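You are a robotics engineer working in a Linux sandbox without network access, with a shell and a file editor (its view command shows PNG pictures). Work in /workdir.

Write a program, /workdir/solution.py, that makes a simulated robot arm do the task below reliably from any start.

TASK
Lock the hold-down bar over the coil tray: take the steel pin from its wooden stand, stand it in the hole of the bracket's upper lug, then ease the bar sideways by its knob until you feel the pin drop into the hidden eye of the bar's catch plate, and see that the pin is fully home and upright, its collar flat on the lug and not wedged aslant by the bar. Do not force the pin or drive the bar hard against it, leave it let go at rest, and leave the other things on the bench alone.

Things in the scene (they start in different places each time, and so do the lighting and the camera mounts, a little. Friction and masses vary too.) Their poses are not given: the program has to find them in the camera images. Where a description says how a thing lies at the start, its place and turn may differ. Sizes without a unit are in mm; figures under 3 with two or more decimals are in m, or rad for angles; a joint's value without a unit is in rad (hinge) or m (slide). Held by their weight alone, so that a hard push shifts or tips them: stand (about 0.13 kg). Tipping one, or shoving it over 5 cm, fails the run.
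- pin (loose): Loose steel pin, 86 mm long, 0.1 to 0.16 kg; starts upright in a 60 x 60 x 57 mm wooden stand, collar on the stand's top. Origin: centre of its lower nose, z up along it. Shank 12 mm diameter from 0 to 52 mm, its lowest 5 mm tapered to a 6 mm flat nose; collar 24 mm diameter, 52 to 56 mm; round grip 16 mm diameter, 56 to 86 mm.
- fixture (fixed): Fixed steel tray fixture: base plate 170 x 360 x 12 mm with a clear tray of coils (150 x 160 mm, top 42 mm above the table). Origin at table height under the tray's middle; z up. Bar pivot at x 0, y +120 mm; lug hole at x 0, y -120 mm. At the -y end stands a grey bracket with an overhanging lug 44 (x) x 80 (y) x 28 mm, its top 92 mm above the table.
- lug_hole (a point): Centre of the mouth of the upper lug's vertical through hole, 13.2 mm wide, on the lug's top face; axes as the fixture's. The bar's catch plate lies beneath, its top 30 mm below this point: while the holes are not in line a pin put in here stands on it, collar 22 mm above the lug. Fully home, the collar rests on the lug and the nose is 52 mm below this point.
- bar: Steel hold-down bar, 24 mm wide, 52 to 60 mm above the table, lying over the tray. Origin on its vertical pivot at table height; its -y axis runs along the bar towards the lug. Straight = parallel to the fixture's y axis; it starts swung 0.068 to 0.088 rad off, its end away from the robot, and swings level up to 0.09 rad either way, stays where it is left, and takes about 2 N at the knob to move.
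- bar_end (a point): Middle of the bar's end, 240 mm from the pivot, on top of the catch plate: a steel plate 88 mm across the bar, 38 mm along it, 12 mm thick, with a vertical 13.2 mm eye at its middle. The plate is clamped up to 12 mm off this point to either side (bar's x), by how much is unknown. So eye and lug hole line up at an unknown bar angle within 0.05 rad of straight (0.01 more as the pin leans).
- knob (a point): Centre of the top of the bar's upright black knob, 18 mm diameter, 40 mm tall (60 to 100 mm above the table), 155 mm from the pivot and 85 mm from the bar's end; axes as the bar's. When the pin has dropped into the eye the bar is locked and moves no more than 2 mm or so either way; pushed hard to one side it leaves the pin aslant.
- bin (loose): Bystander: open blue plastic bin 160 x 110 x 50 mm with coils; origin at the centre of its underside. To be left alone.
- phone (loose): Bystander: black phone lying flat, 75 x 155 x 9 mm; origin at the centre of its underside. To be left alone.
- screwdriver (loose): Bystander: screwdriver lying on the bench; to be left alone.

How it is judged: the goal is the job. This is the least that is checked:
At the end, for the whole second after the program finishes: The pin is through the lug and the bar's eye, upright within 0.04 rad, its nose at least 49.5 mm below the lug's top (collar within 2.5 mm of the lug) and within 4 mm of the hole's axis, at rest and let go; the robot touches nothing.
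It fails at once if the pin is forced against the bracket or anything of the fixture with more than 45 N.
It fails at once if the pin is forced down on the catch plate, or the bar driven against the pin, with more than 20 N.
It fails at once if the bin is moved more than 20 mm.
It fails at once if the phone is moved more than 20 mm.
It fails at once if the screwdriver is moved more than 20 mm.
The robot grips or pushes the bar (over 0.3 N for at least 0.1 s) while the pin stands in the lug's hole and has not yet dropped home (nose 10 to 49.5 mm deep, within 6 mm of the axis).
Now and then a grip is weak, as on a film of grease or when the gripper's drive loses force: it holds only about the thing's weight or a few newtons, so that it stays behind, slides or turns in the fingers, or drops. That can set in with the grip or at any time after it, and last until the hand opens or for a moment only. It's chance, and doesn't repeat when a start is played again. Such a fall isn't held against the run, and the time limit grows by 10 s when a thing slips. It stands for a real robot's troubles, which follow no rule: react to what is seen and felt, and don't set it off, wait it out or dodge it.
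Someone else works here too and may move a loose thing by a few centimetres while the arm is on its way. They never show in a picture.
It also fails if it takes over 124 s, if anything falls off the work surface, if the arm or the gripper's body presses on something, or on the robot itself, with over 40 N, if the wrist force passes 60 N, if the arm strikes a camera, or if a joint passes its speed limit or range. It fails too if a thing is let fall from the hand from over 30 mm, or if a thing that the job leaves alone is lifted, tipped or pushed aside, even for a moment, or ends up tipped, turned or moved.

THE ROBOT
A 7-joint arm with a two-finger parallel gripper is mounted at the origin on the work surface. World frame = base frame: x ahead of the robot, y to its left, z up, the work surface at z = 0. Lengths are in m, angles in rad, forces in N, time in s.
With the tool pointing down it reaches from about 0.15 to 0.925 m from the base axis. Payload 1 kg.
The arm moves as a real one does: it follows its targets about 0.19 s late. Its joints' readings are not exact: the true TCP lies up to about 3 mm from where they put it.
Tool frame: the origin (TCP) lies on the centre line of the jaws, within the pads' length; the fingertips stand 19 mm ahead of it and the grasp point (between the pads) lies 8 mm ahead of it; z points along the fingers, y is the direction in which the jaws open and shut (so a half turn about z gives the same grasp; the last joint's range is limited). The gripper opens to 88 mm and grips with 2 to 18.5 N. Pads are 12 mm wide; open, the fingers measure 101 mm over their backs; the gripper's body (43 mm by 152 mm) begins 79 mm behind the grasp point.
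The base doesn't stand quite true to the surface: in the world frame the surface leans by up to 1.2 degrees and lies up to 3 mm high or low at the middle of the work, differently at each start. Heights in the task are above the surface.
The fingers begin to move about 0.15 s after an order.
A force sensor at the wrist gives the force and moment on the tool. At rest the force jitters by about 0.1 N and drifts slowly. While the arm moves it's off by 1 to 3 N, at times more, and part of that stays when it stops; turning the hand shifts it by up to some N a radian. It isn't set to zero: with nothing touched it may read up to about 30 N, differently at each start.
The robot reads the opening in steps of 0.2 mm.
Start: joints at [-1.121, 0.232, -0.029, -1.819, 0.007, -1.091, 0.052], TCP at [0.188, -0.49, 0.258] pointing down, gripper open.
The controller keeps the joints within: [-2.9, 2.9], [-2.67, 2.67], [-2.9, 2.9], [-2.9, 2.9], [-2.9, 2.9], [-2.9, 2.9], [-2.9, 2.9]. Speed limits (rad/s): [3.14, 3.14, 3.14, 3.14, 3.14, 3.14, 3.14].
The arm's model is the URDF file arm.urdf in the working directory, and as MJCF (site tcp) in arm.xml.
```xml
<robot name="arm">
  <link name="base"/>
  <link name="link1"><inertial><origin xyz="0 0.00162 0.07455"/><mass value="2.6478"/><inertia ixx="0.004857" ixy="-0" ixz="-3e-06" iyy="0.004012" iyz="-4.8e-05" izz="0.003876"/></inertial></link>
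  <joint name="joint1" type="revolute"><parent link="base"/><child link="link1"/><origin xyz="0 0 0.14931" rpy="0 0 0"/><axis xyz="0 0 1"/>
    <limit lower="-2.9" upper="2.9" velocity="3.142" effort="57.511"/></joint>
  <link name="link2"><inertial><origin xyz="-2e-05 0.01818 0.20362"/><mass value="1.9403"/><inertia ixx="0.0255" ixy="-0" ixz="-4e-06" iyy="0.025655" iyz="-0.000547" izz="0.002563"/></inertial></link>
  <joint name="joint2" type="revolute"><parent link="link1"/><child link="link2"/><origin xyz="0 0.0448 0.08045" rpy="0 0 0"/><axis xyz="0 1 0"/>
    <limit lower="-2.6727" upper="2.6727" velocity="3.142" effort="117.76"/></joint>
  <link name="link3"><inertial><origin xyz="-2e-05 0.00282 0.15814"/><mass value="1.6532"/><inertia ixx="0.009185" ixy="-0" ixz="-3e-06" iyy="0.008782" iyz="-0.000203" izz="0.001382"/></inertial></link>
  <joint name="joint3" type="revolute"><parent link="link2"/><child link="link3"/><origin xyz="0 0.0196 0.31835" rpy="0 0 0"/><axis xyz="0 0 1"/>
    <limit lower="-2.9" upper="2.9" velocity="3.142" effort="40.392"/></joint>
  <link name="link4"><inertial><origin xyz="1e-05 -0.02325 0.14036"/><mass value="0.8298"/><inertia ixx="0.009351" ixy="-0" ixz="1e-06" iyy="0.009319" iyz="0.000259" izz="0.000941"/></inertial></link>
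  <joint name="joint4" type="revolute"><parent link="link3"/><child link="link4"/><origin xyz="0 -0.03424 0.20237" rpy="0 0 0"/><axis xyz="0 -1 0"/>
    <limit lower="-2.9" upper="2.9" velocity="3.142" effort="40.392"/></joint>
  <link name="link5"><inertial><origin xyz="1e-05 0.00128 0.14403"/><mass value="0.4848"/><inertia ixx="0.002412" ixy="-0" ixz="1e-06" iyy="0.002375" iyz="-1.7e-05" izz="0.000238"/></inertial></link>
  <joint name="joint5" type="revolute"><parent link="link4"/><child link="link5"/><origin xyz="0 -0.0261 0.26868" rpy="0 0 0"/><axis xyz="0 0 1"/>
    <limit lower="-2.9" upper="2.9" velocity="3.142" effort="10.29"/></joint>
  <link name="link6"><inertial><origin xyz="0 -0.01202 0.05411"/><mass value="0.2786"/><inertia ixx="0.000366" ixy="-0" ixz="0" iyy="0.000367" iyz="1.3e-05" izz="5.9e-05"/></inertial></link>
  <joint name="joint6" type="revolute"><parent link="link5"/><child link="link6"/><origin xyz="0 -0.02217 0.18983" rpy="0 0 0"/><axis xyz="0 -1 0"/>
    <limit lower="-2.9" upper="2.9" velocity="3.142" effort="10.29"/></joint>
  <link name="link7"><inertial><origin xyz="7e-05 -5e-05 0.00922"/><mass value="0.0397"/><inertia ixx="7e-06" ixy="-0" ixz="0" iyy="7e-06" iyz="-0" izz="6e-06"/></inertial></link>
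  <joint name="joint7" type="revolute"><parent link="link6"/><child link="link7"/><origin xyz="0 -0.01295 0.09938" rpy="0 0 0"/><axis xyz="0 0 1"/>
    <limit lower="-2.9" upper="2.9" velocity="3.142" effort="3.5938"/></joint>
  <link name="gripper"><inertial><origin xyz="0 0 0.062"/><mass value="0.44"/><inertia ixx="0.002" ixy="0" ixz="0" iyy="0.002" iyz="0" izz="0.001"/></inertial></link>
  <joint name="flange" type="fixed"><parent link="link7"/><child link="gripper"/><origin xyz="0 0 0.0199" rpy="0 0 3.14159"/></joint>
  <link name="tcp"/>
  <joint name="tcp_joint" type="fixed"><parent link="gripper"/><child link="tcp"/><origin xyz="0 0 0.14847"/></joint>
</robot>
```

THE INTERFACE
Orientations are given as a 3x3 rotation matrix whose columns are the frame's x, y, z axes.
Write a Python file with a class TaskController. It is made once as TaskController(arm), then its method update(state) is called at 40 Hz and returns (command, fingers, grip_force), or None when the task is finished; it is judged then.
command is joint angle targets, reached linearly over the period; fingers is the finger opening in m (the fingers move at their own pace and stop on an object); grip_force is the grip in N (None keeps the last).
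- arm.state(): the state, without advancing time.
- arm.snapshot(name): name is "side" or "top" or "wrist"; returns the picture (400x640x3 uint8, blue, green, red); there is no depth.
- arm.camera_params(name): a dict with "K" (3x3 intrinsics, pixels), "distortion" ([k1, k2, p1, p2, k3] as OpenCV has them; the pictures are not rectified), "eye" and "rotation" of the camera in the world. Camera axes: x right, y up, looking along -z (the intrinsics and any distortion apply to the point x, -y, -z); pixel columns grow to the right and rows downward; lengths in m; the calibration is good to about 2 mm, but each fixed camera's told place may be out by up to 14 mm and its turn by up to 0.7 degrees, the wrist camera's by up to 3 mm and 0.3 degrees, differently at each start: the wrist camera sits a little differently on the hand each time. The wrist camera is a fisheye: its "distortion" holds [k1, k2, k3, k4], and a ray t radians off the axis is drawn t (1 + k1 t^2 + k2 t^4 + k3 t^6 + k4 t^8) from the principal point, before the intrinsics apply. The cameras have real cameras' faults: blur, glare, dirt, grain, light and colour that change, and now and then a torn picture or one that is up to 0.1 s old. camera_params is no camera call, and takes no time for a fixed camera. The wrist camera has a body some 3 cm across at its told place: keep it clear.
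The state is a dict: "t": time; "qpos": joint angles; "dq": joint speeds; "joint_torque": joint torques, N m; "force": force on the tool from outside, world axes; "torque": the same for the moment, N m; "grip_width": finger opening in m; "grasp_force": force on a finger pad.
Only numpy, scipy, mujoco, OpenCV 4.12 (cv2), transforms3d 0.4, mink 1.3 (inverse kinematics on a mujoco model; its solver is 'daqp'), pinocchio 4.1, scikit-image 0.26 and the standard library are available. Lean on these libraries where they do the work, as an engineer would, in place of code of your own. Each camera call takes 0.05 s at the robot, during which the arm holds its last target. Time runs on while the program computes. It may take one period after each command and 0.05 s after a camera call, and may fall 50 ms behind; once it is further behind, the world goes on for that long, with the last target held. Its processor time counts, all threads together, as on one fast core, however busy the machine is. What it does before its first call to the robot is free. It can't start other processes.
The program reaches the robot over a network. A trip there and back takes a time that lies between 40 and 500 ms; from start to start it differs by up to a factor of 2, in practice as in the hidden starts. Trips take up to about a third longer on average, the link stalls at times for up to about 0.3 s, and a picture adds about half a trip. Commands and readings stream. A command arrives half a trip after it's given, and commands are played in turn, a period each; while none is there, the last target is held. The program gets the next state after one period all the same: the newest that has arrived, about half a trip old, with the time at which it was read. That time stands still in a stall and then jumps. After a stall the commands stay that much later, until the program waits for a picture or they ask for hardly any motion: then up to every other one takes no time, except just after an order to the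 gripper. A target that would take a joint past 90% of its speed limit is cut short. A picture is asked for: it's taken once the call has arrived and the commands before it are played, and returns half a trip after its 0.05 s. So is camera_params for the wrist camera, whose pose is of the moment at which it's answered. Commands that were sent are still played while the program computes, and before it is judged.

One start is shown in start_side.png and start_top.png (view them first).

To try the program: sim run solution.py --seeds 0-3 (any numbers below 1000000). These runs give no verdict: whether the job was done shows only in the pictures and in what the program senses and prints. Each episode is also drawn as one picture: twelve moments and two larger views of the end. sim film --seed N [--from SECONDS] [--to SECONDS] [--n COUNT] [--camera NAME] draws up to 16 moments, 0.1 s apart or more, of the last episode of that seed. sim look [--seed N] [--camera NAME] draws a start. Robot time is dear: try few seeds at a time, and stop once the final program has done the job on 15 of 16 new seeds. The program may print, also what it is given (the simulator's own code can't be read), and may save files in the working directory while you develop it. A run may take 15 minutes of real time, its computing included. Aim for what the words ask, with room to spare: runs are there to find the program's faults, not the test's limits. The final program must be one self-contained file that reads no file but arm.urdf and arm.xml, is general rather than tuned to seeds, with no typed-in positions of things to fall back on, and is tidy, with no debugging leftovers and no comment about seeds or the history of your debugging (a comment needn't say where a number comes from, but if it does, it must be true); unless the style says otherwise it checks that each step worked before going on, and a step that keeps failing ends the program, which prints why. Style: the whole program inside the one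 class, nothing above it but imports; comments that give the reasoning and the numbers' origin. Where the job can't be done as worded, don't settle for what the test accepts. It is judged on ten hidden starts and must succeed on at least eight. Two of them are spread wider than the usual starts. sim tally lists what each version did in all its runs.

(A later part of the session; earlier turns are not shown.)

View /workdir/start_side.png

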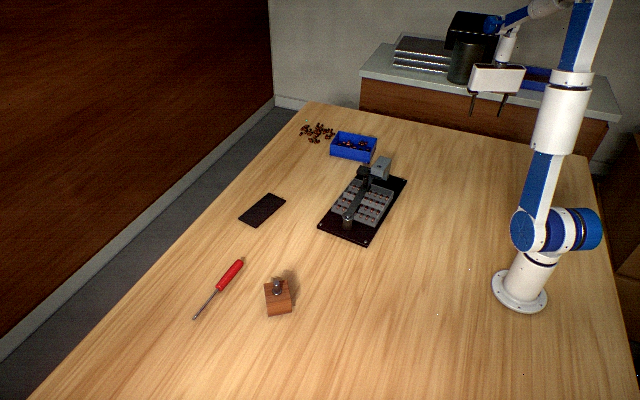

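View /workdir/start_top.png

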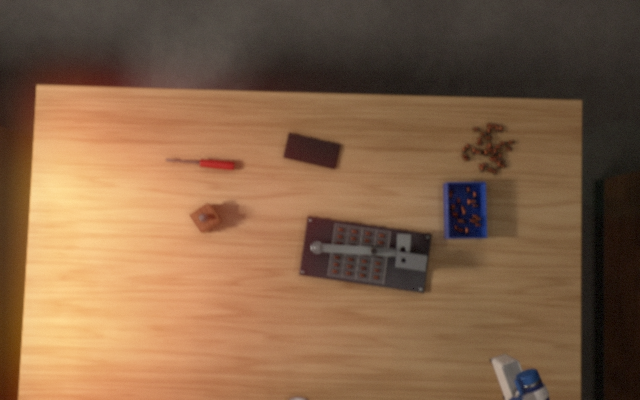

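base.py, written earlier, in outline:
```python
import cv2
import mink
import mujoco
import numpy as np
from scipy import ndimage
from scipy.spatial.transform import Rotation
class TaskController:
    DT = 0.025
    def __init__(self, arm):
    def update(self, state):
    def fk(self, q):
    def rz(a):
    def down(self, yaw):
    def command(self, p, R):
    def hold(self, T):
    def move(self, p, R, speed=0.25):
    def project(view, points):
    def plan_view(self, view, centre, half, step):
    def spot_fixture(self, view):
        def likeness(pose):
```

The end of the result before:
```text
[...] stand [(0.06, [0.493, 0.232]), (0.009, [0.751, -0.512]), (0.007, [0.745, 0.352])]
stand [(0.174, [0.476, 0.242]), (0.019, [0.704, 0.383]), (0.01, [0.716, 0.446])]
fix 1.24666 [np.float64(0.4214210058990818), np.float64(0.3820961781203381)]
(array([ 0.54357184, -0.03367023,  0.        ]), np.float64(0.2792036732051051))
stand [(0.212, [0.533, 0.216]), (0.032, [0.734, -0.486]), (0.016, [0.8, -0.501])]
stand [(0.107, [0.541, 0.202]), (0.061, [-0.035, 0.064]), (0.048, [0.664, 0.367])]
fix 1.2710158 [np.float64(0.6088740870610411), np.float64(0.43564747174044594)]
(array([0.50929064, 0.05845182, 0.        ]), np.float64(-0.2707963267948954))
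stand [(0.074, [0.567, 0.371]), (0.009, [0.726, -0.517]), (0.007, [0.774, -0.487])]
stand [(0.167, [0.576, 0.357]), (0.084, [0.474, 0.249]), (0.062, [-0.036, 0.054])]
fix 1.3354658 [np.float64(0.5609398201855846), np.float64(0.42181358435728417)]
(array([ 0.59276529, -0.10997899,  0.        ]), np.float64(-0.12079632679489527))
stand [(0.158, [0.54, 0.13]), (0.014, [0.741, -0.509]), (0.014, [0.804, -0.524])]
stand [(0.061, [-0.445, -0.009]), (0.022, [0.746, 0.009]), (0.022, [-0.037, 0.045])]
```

```bash
cd /workdir; cp base.py p1.py; cat >> p1.py <<'E'

    def look(self):
        yield from self.hold(0.45)
        im = self.arm.snapshot("wrist")
        st=self.arm.state()
        p, R = self.fk(st["qpos"])
        print('look',st['t'],(p-self.p).round(4),st['force'].round(2),st['qpos'].round(2))
        v=dict(self.lens, image=im, eye=p + R @ self.eye, rotation=R @ self.gaze, p=p, R=R)
        self.views.append(v)
        return v

    def run(self):
        import pickle,time
        self.views=[]
        self.ik.update(self.state["qpos"]); self.p, self.R = self.fk(self.state["qpos"])
        self.lens = self.arm.camera_params("wrist")
        self.eye, self.gaze = self.R.T @ (self.lens["eye"] - self.p), self.R.T @ self.lens["rotation"]
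        top = dict(self.arm.camera_params("top"), image=self.arm.snapshot("top"))
        o, yaw = self.spot_fixture(top); s = self.spot_stands(top)[0]
        c = o + self.rz(yaw) @ [0, -0.08, 0]
        for a,h in ((-1.5,0.2), (1.4,0.2), (0,0.2),(0,0.14)):
            R = self.down(yaw + a)
            yield from self.move(c + [0, 0, h]-R[:,0]*0.02, R)
            yield from self.look()
        for h in (0.22,0.13):
            yield from self.move(s + [0, 0, h]-R[:,0]*0.01, R)
            yield from self.look()
        pickle.dump(dict(top=top,o=o,yaw=yaw,s=s,views=self.views),open(f'd/p1_{top["eye"][0]:.4f}.pkl','wb'))
E
sim run p1.py --seeds 3-6; python -c "
import cv2,numpy as np,glob,pickle
D=[pickle.load(open(f,'rb')) for f in sorted(glob.glob('d/p1*'))]
cv2.imwrite('m.png',np.vstack([np.hstack([v['image'] for v in d['views'][:3]]) for d in D]))
cv2.imwrite('m2.png',np.vstack([np.hstack([v['image'] for v in d['views'][3:]]) for d in D]))"
```

View /workdir/m.png

View /workdir/m2.png

```text
seed 3: ran (18.94 s, 0.92 s of it while the program computed)
  peaks (forces smoothed over 0.04 s; joint_speed as a share of its limit): {'wrist_N': 0.5, 'joint_speed': 0.67}
  printed:
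    fix 1.1607748 [np.float64(0.42413091150984955), np.float64(0.3791385322835252)]
    stand [(0.147, [0.397, 0.288]), (0.027, [0.589, -0.801]), (0.026, [0.652, -0.801])]
    look 4.7833 [-0.0001 -0.0001 -0.    ] [ 4.18 -0.43  0.29] [-0.2   0.15 -0.01 -2.07  0.   -0.92  1.22]
    look 8.55 [ 0. -0.  0.] [ 2.84 -1.29 -0.05] [-0.29  0.17 -0.   -2.04  0.   -0.93 -1.77]
    look 11.0083 [ 0. -0.  0.] [3.47 0.09 0.1 ] [-0.26  0.13 -0.   -2.09 -0.   -0.92 -0.34]
    look 12.675 [ 0.0001 -0.      0.0002] [3.37 0.06 0.05] [-0.26  0.22 -0.   -2.15 -0.   -0.77 -0.34]
    look 15.6167 [-0.0002  0.0002 -0.    ] [ 3.43 -0.17  0.24] [ 0.7   0.19  0.   -1.97  0.   -0.99  0.62]
    look 17.4167 [0.0001 0.0001 0.0002] [3.41 0.26 0.49] [ 0.7   0.31 -0.   -2.05 -0.   -0.78  0.62]
seed 4: ran (18.87 s, 1.51 s of it while the program computed)
  peaks (forces smoothed over 0.04 s; joint_speed as a share of its limit): {'wrist_N': 1.02, 'joint_speed': 0.67}
  printed:
    fix 1.2714608 [np.float64(0.6090228142003349), np.float64(0.42994874439538416)]
    stand [(0.073, [0.567, 0.371]), (0.012, [0.729, -0.514]), (0.007, [0.774, -0.487])]
    look 5.575 [-0.0001 -0.0003  0.    ] [-11.23   0.28  -3.36] [ 0.07  0.23 -0.   -1.97  0.   -0.94  1.83]
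    look 9.2417 [ 0. -0.  0.] [-6.72 -0.17 -3.23] [-0.01  0.21 -0.   -1.99  0.   -0.94 -1.14]
    look 11.5 [ 0.      0.0001 -0.    ] [-9.15 -1.79 -3.2 ] [ 0.04  0.19  0.   -2.02  0.   -0.93  0.31]
    look 13.075 [0.0001 0.0001 0.0002] [-9.23 -1.81 -3.19] [ 0.04  0.28  0.   -2.08  0.   -0.79  0.31]
    look 15.7167 [-0.     -0.0002  0.    ] [-9.31 -2.05 -3.15] [ 0.64  0.51  0.   -1.5   0.   -1.13  0.91]
    look 17.4 [0.     0.0002 0.0002] [-9.22 -1.85 -3.05] [ 0.64  0.6   0.   -1.58 -0.   -0.96  0.91]
seed 5: ran (18.08 s, 1.06 s of it while the program computed)
  peaks (forces smoothed over 0.04 s; joint_speed as a share of its limit): {'wrist_N': 0.51, 'joint_speed': 0.66}
  printed:
    fix 1.327627 [np.float64(0.561306181257102), np.float64(0.4242663895289205)]
    stand [(0.157, [0.54, 0.13]), (0.016, [0.741, -0.509]), (0.013, [0.804, -0.524])]
    look 4.9167 [-0.0002 -0.0003  0.    ] [  3.08 -11.26  -2.02] [-0.23  0.43 -0.01 -1.69  0.   -1.03  1.39]
    look 8.5917 [-0.0001  0.      0.    ] [  2.27 -14.27  -2.  ] [-0.3   0.43 -0.   -1.67  0.   -1.03 -1.58]
    look 10.9333 [ 0.0001  0.0001 -0.    ] [  1.07 -12.7   -1.98] [-0.27  0.4  -0.   -1.73  0.   -1.02 -0.15]
    look 12.525 [0.0001 0.0001 0.0002] [  1.15 -12.78  -2.31] [-0.27  0.47 -0.   -1.78  0.   -0.9  -0.15]
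    look 14.9 [ 0.     -0.0003 -0.0002] [  0.89 -12.82  -2.18] [ 0.3   0.3  -0.   -1.82 -0.   -1.02  0.42]
    look 16.6 [0.0002 0.0001 0.0004] [  1.52 -12.69  -2.22] [ 0.3   0.41 -0.   -1.9  -0.   -0.83  0.42]
seed 6: ran (19.66 s, 0.68 s of it while the program computed)
  peaks (forces smoothed over 0.04 s; joint_speed as a share of its limit): {'wrist_N': 0.51, 'joint_speed': 0.67}
  printed:
    fix 1.3570596 [np.float64(0.5323576201381186), np.float64(0.4865547988488026)]
    stand [(0.227, [0.474, 0.247]), (0.022, [0.192, -0.809]), (0.018, [0.078, -0.809])]
    look 5.0167 [-0.0001 -0.0001  0.    ] [-4.69 11.86  1.53] [-0.18  0.31 -0.01 -1.87  0.   -0.97  1.39]
    look 8.9167 [-0. -0.  0.] [-8.32  9.02  1.59] [-0.26  0.31 -0.   -1.85  0.   -0.98 -1.59]
    look 11.475 [0.0001 0.0001 0.    ] [-7.99 11.85  1.58] [-0.22  0.28 -0.   -1.9   0.   -0.96 -0.15]
    look 13.2917 [0.0001 0.0001 0.0001] [-7.76 12.07  1.33] [-0.22  0.36 -0.   -1.96  0.   -0.83 -0.15]
    look 16.1667 [ 0.     -0.0002 -0.    ] [-7.93 12.09  1.49] [ 0.55  0.27 -0.   -1.87  0.   -1.01  0.62]
    look 18.1083 [0.0001 0.     0.0001] [-7.99 12.01  1.24] [ 0.55  0.38 -0.   -1.95 -0.   -0.81  0.62]
seed 3 drawn, picture: /workdir/pics/film_10_3.png
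seed 4 drawn, picture: /workdir/pics/film_10_4.png
seed 5 drawn, picture: /workdir/pics/film_10_5.png
seed 6 drawn, picture: /workdir/pics/film_10_6.png
4 run
```

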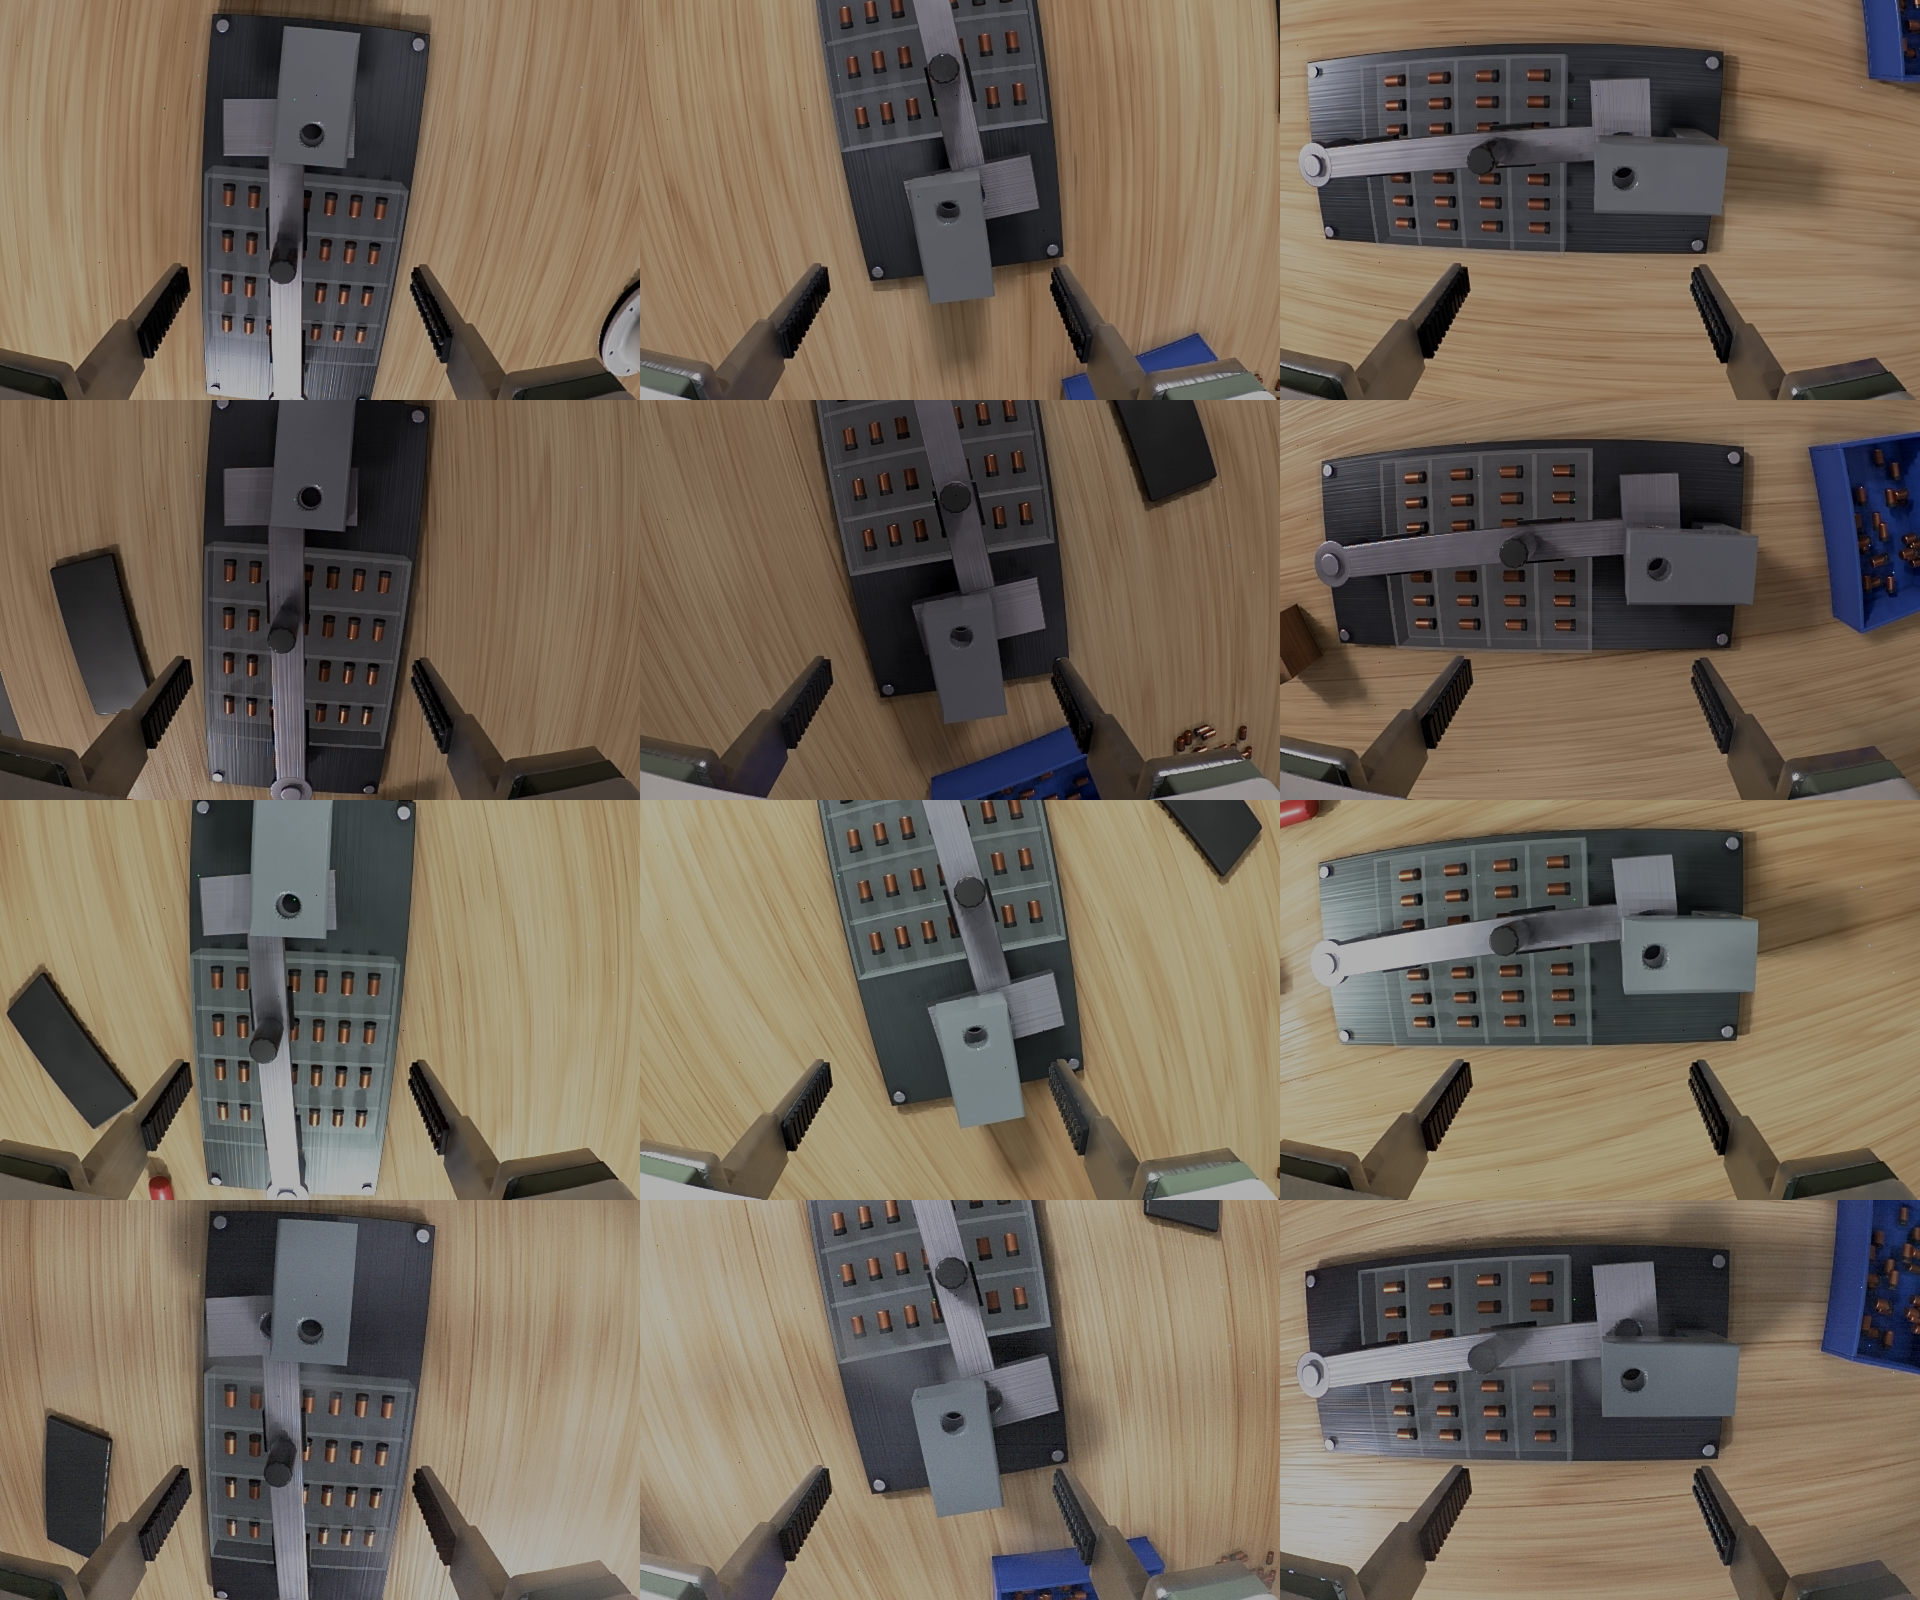

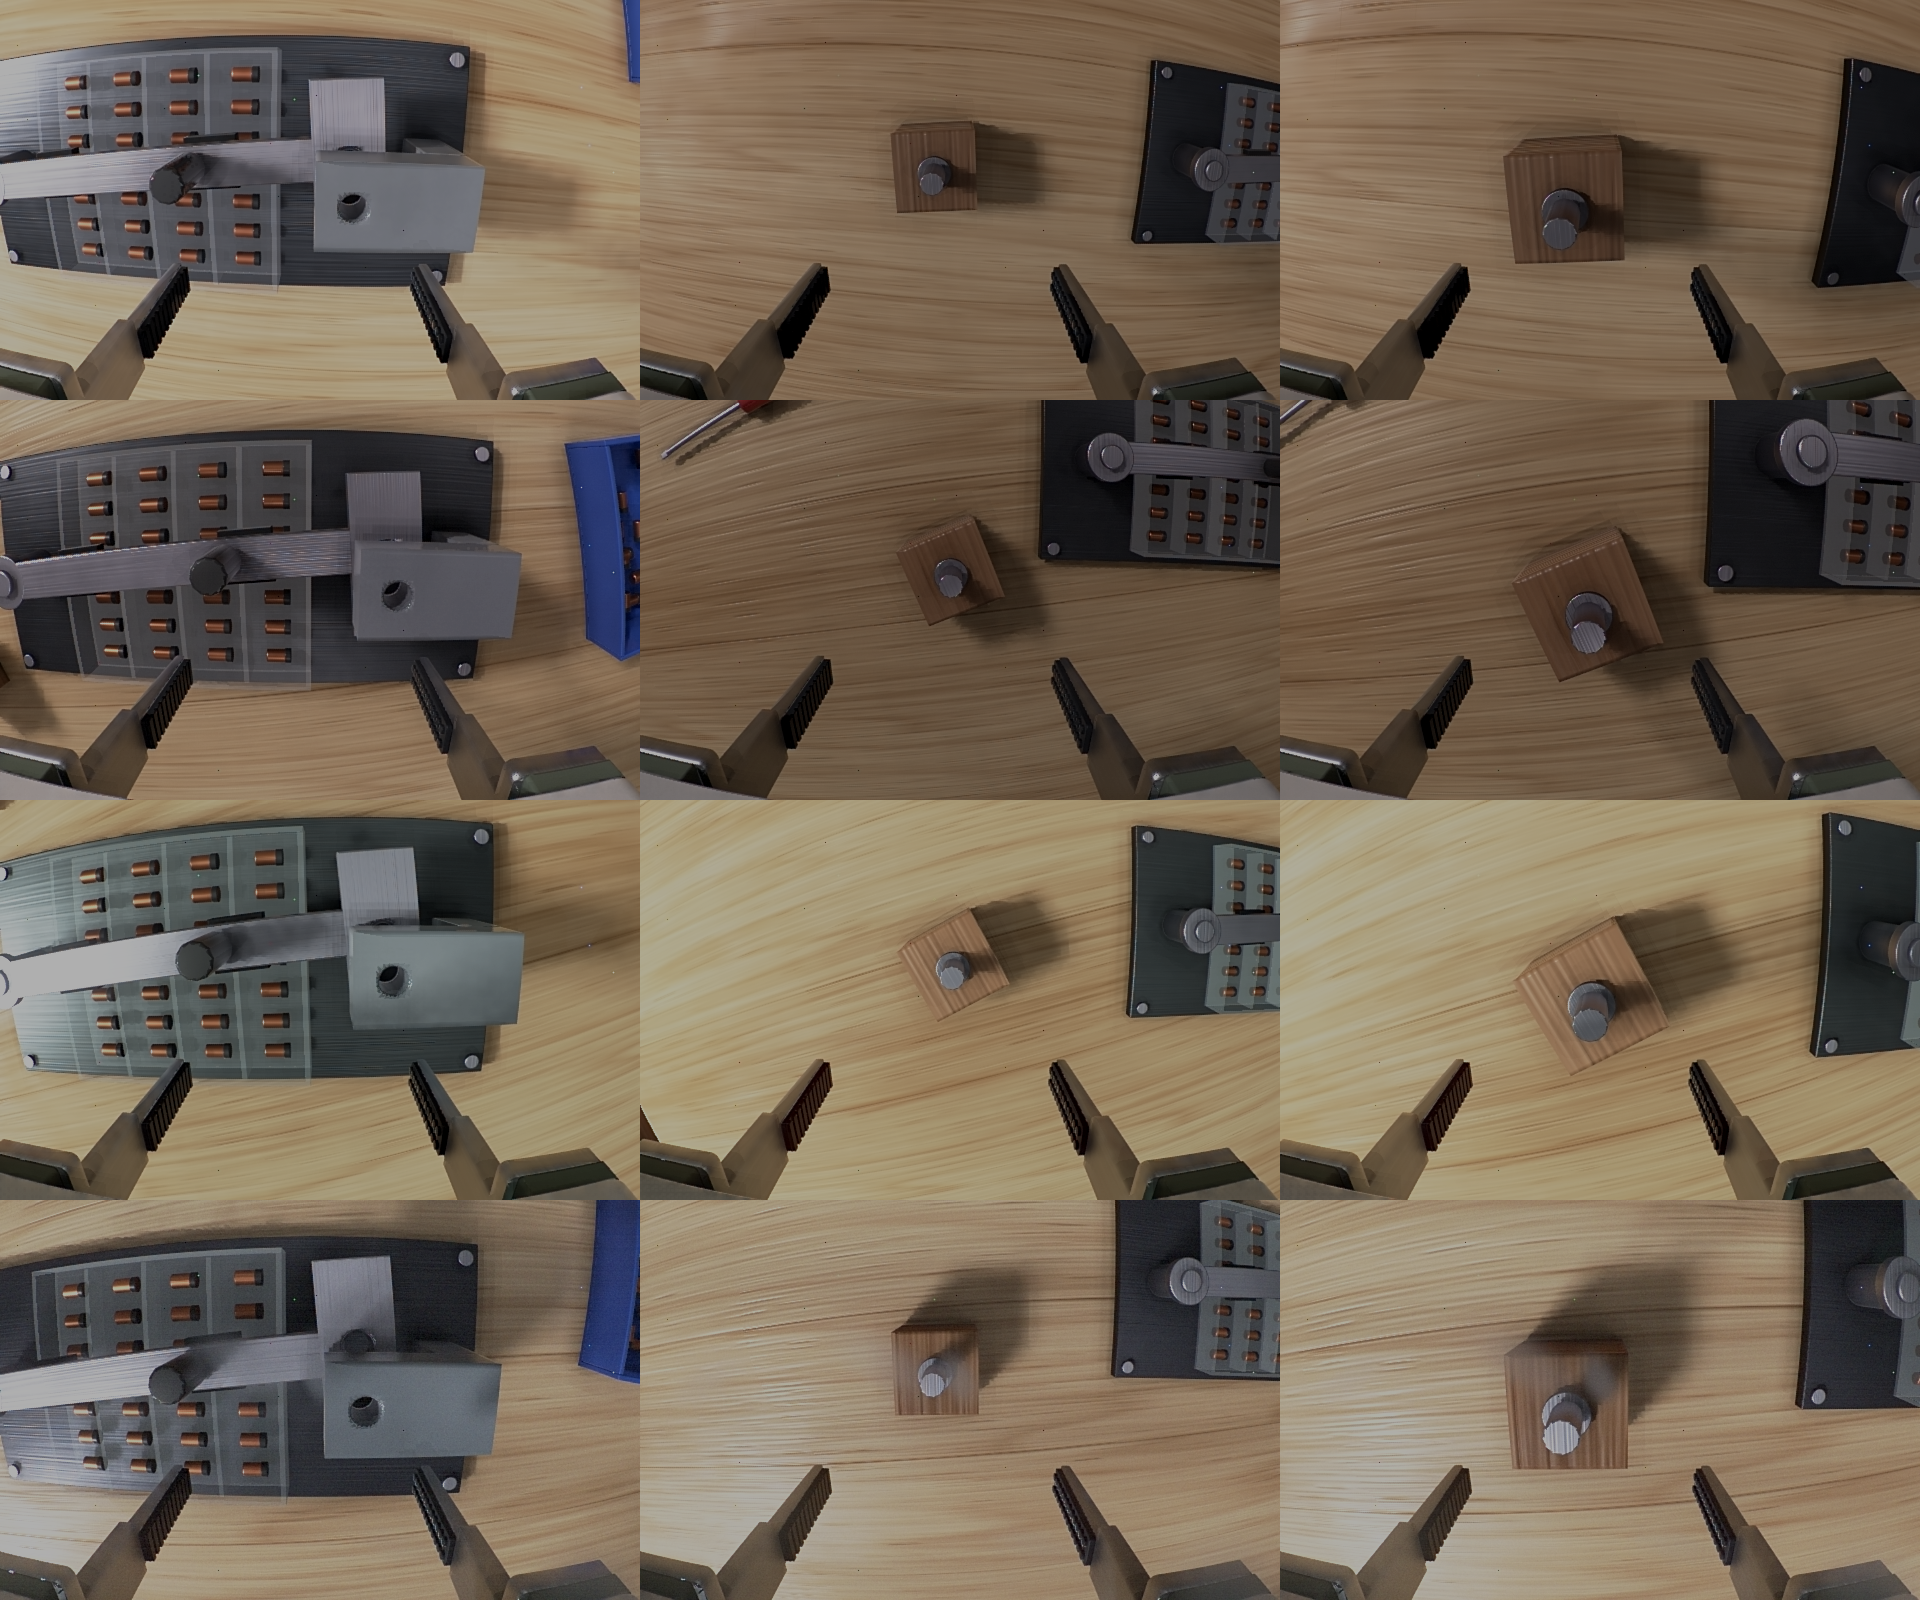

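```bash
cd /workdir; cat > t1.py <<'E'
from base import *
import glob,pickle,time
from scipy.optimize import least_squares
np.set_printoptions(precision=2,suppress=True,linewidth=170)
TaskController.run=lambda s:None
c=TaskController(None)
def line(a,b,n):
    a,b=np.array(a,float),np.array(b,float);u=((np.arange(n)+.5)/n)[:,None];p=a+u*(b-a)
    return np.stack([p,p+1e-3*(b-a)],1)
def ring(cn,r,n=16):
    a=np.arange(n)[:,None]*2*np.pi/n+[0,1e-3]
    return np.array(cn)+r*np.stack([np.cos(a),np.sin(a),0*a],-1)
def rect(x0,x1,y0,y1,z,nx,ny):
    return np.vstack([line([x0,y0,z],[x1,y0,z],nx),line([x1,y0,z],[x1,y1,z],ny),line([x1,y1,z],[x0,y1,z],nx),line([x0,y1,z],[x0,y0,z],ny)])
def model(x,v):
    py,ly,bi,br,hr,pr,pz=x[14:21]
    E=[rect(-.085,.085,py-.18,py+.18,.012,14,28),rect(-.022,.022,ly-.04,ly+.04,.092,10,16),ring([0,-.12,.092],hr,24)]
    E+=[ring([sx*(.085-bi),py+sy*(.18-bi),x[21]],br,10) for sx in(-1,1) for sy in (-1,1)]
    B=np.vstack([ring([0,-.155,.1],.009,20),line([-.012,-.03,.06],[-.012,-.21,.06],18),line([.012,-.03,.06],[.012,-.21,.06],18),ring([0,0,pz],pr),
      line([.044+x[7],-.259,.062],[.044+x[7],-.221,.062],8),line([.044+x[7],-.259,.062],[.02,-.259,.062],5),line([.044+x[7],-.221,.062],[.02,-.221,.062],5)])
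    E=np.vstack(E+[B@c.rz(x[6]).T+[0,.12,0]])
    W=E@(Rotation.from_rotvec([x[3],x[4],0]).as_matrix()@c.rz(x[5])).T+x[:3]
    return c.project(cam(x,v),W)
def cam(x,v): return dict(v,eye=v['eye']+v['R']@x[8:11],rotation=v['rotation']@Rotation.from_rotvec(x[11:14]).as_matrix())
def edges(v,uv,reach):
    t=uv[:,1]-uv[:,0];t/=np.linalg.norm(t,axis=1)[:,None];n=t[:,::-1]*[1,-1];p=uv[:,0]
    s=np.arange(-reach-1,reach+1.1,.5)
    g=(p[:,None]+s[:,None]*n[:,None]).astype(np.float32)
    pr=cv2.remap(v['log'],g,None,cv2.INTER_LINEAR,borderMode=cv2.BORDER_REPLICATE)
    G=np.linalg.norm(pr[:,2:]-pr[:,:-2],axis=2);s=s[1:-1]
    k=(G*np.exp(-.5*(s/reach)**2))[:,1:-1].argmax(1)+1;i=np.arange(len(p))
    a,b,d=G[i,k-1],G[i,k],G[i,k+1]
    off=s[k]+.5*np.clip(.5*(a-d)/np.minimum(a-2*b+d,-1e-6),-1,1)
    w=np.clip(b/.12,0,1)*((p>3)&(p<[636,396])).all(1)
    return p+off[:,None]*n,n,w
I=[];O=[]
for f in sorted(glob.glob('d/p1*')):
    D=pickle.load(open(f,'rb'));V=D['views'][:4]
    for v in V: v['log']=cv2.GaussianBlur(np.log(v['image'].astype(np.float32)+20),(0,0),.8)
    x=np.r_[D['o'],0,0,D['yaw'],.078,0,np.zeros(6),-.025,-.142,.012,.005,.0075,.017,.062,.015];x0=x.copy()
    sg=np.r_[.03,.03,.005,.02,.02,.1,.02,.01,[.002]*3,[.004]*3,[.003]*8]
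    for reach in (30,30,20,12,8,12,5,3,2,2):
        S=sg.copy()
        if reach>10: S[8:]*=.01
        M=[edges(v,model(x,v),reach) for v in V]
        def res(x): return np.concatenate([((model(x,v)[:,0]-t)*n).sum(1)*w/max(reach/5,.5) for v,(t,n,w) in zip(V,M)]+[(x-x0)/S])
        r=least_squares(res,x,x_scale=S,loss='cauchy',max_nfev=8);x=r.x
    print((x-x0)[:14]*1e3,x[14:]*1e3,np.median(abs(r.fun)))
    row=[]
    for v in V[1:]:
        im=v['image'].copy()
        for p in model(x,v)[:,0]: cv2.circle(im,tuple(np.round(p).astype(int)),1,(0,255,0),-1)
        row.append(im)
    I.append(np.hstack(row))
cv2.imwrite('m.png',np.vstack(I))
E
time python t1.py
```

View /workdir/m.png

```text
[  0.67  16.65  -5.06   5.44 -14.63 -26.84  -9.68  -1.6   -0.05   0.    -0.58   1.06  -1.33  -0.44] [ -19.7  -142.18   10.09    4.99    6.9    17.82   60.93   16.8 ] 0.4127995868919011
[ 1.11 -1.95 -4.26 18.18  5.18 -8.08 -8.74 -3.03 -2.23 -0.68 -0.52  1.29  0.25 -0.08] [ -19.62 -142.04    9.83    5.07    6.98   18.22   61.37   16.12] 0.5101190048490294
[ 6.63 -3.36 -0.05 -3.92 17.6  24.43  3.31 -3.56 -0.54  0.18 -0.14  1.63 -0.32 -0.54] [ -19.7  -141.97   10.14    5.01    6.89   18.05   61.08   16.71] 0.4792590374507715
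[-1.38 12.92  3.99  3.59 19.21 -0.29  9.57  3.26  0.32 -0.83  0.29  0.86 -0.89 -0.52] [ -19.6  -142.04   10.05    5.08    6.86   17.89   61.45   16.8 ] 0.5100836331725087

real	0m14.041s
user	0m50.374s
sys	0m0.195s
```

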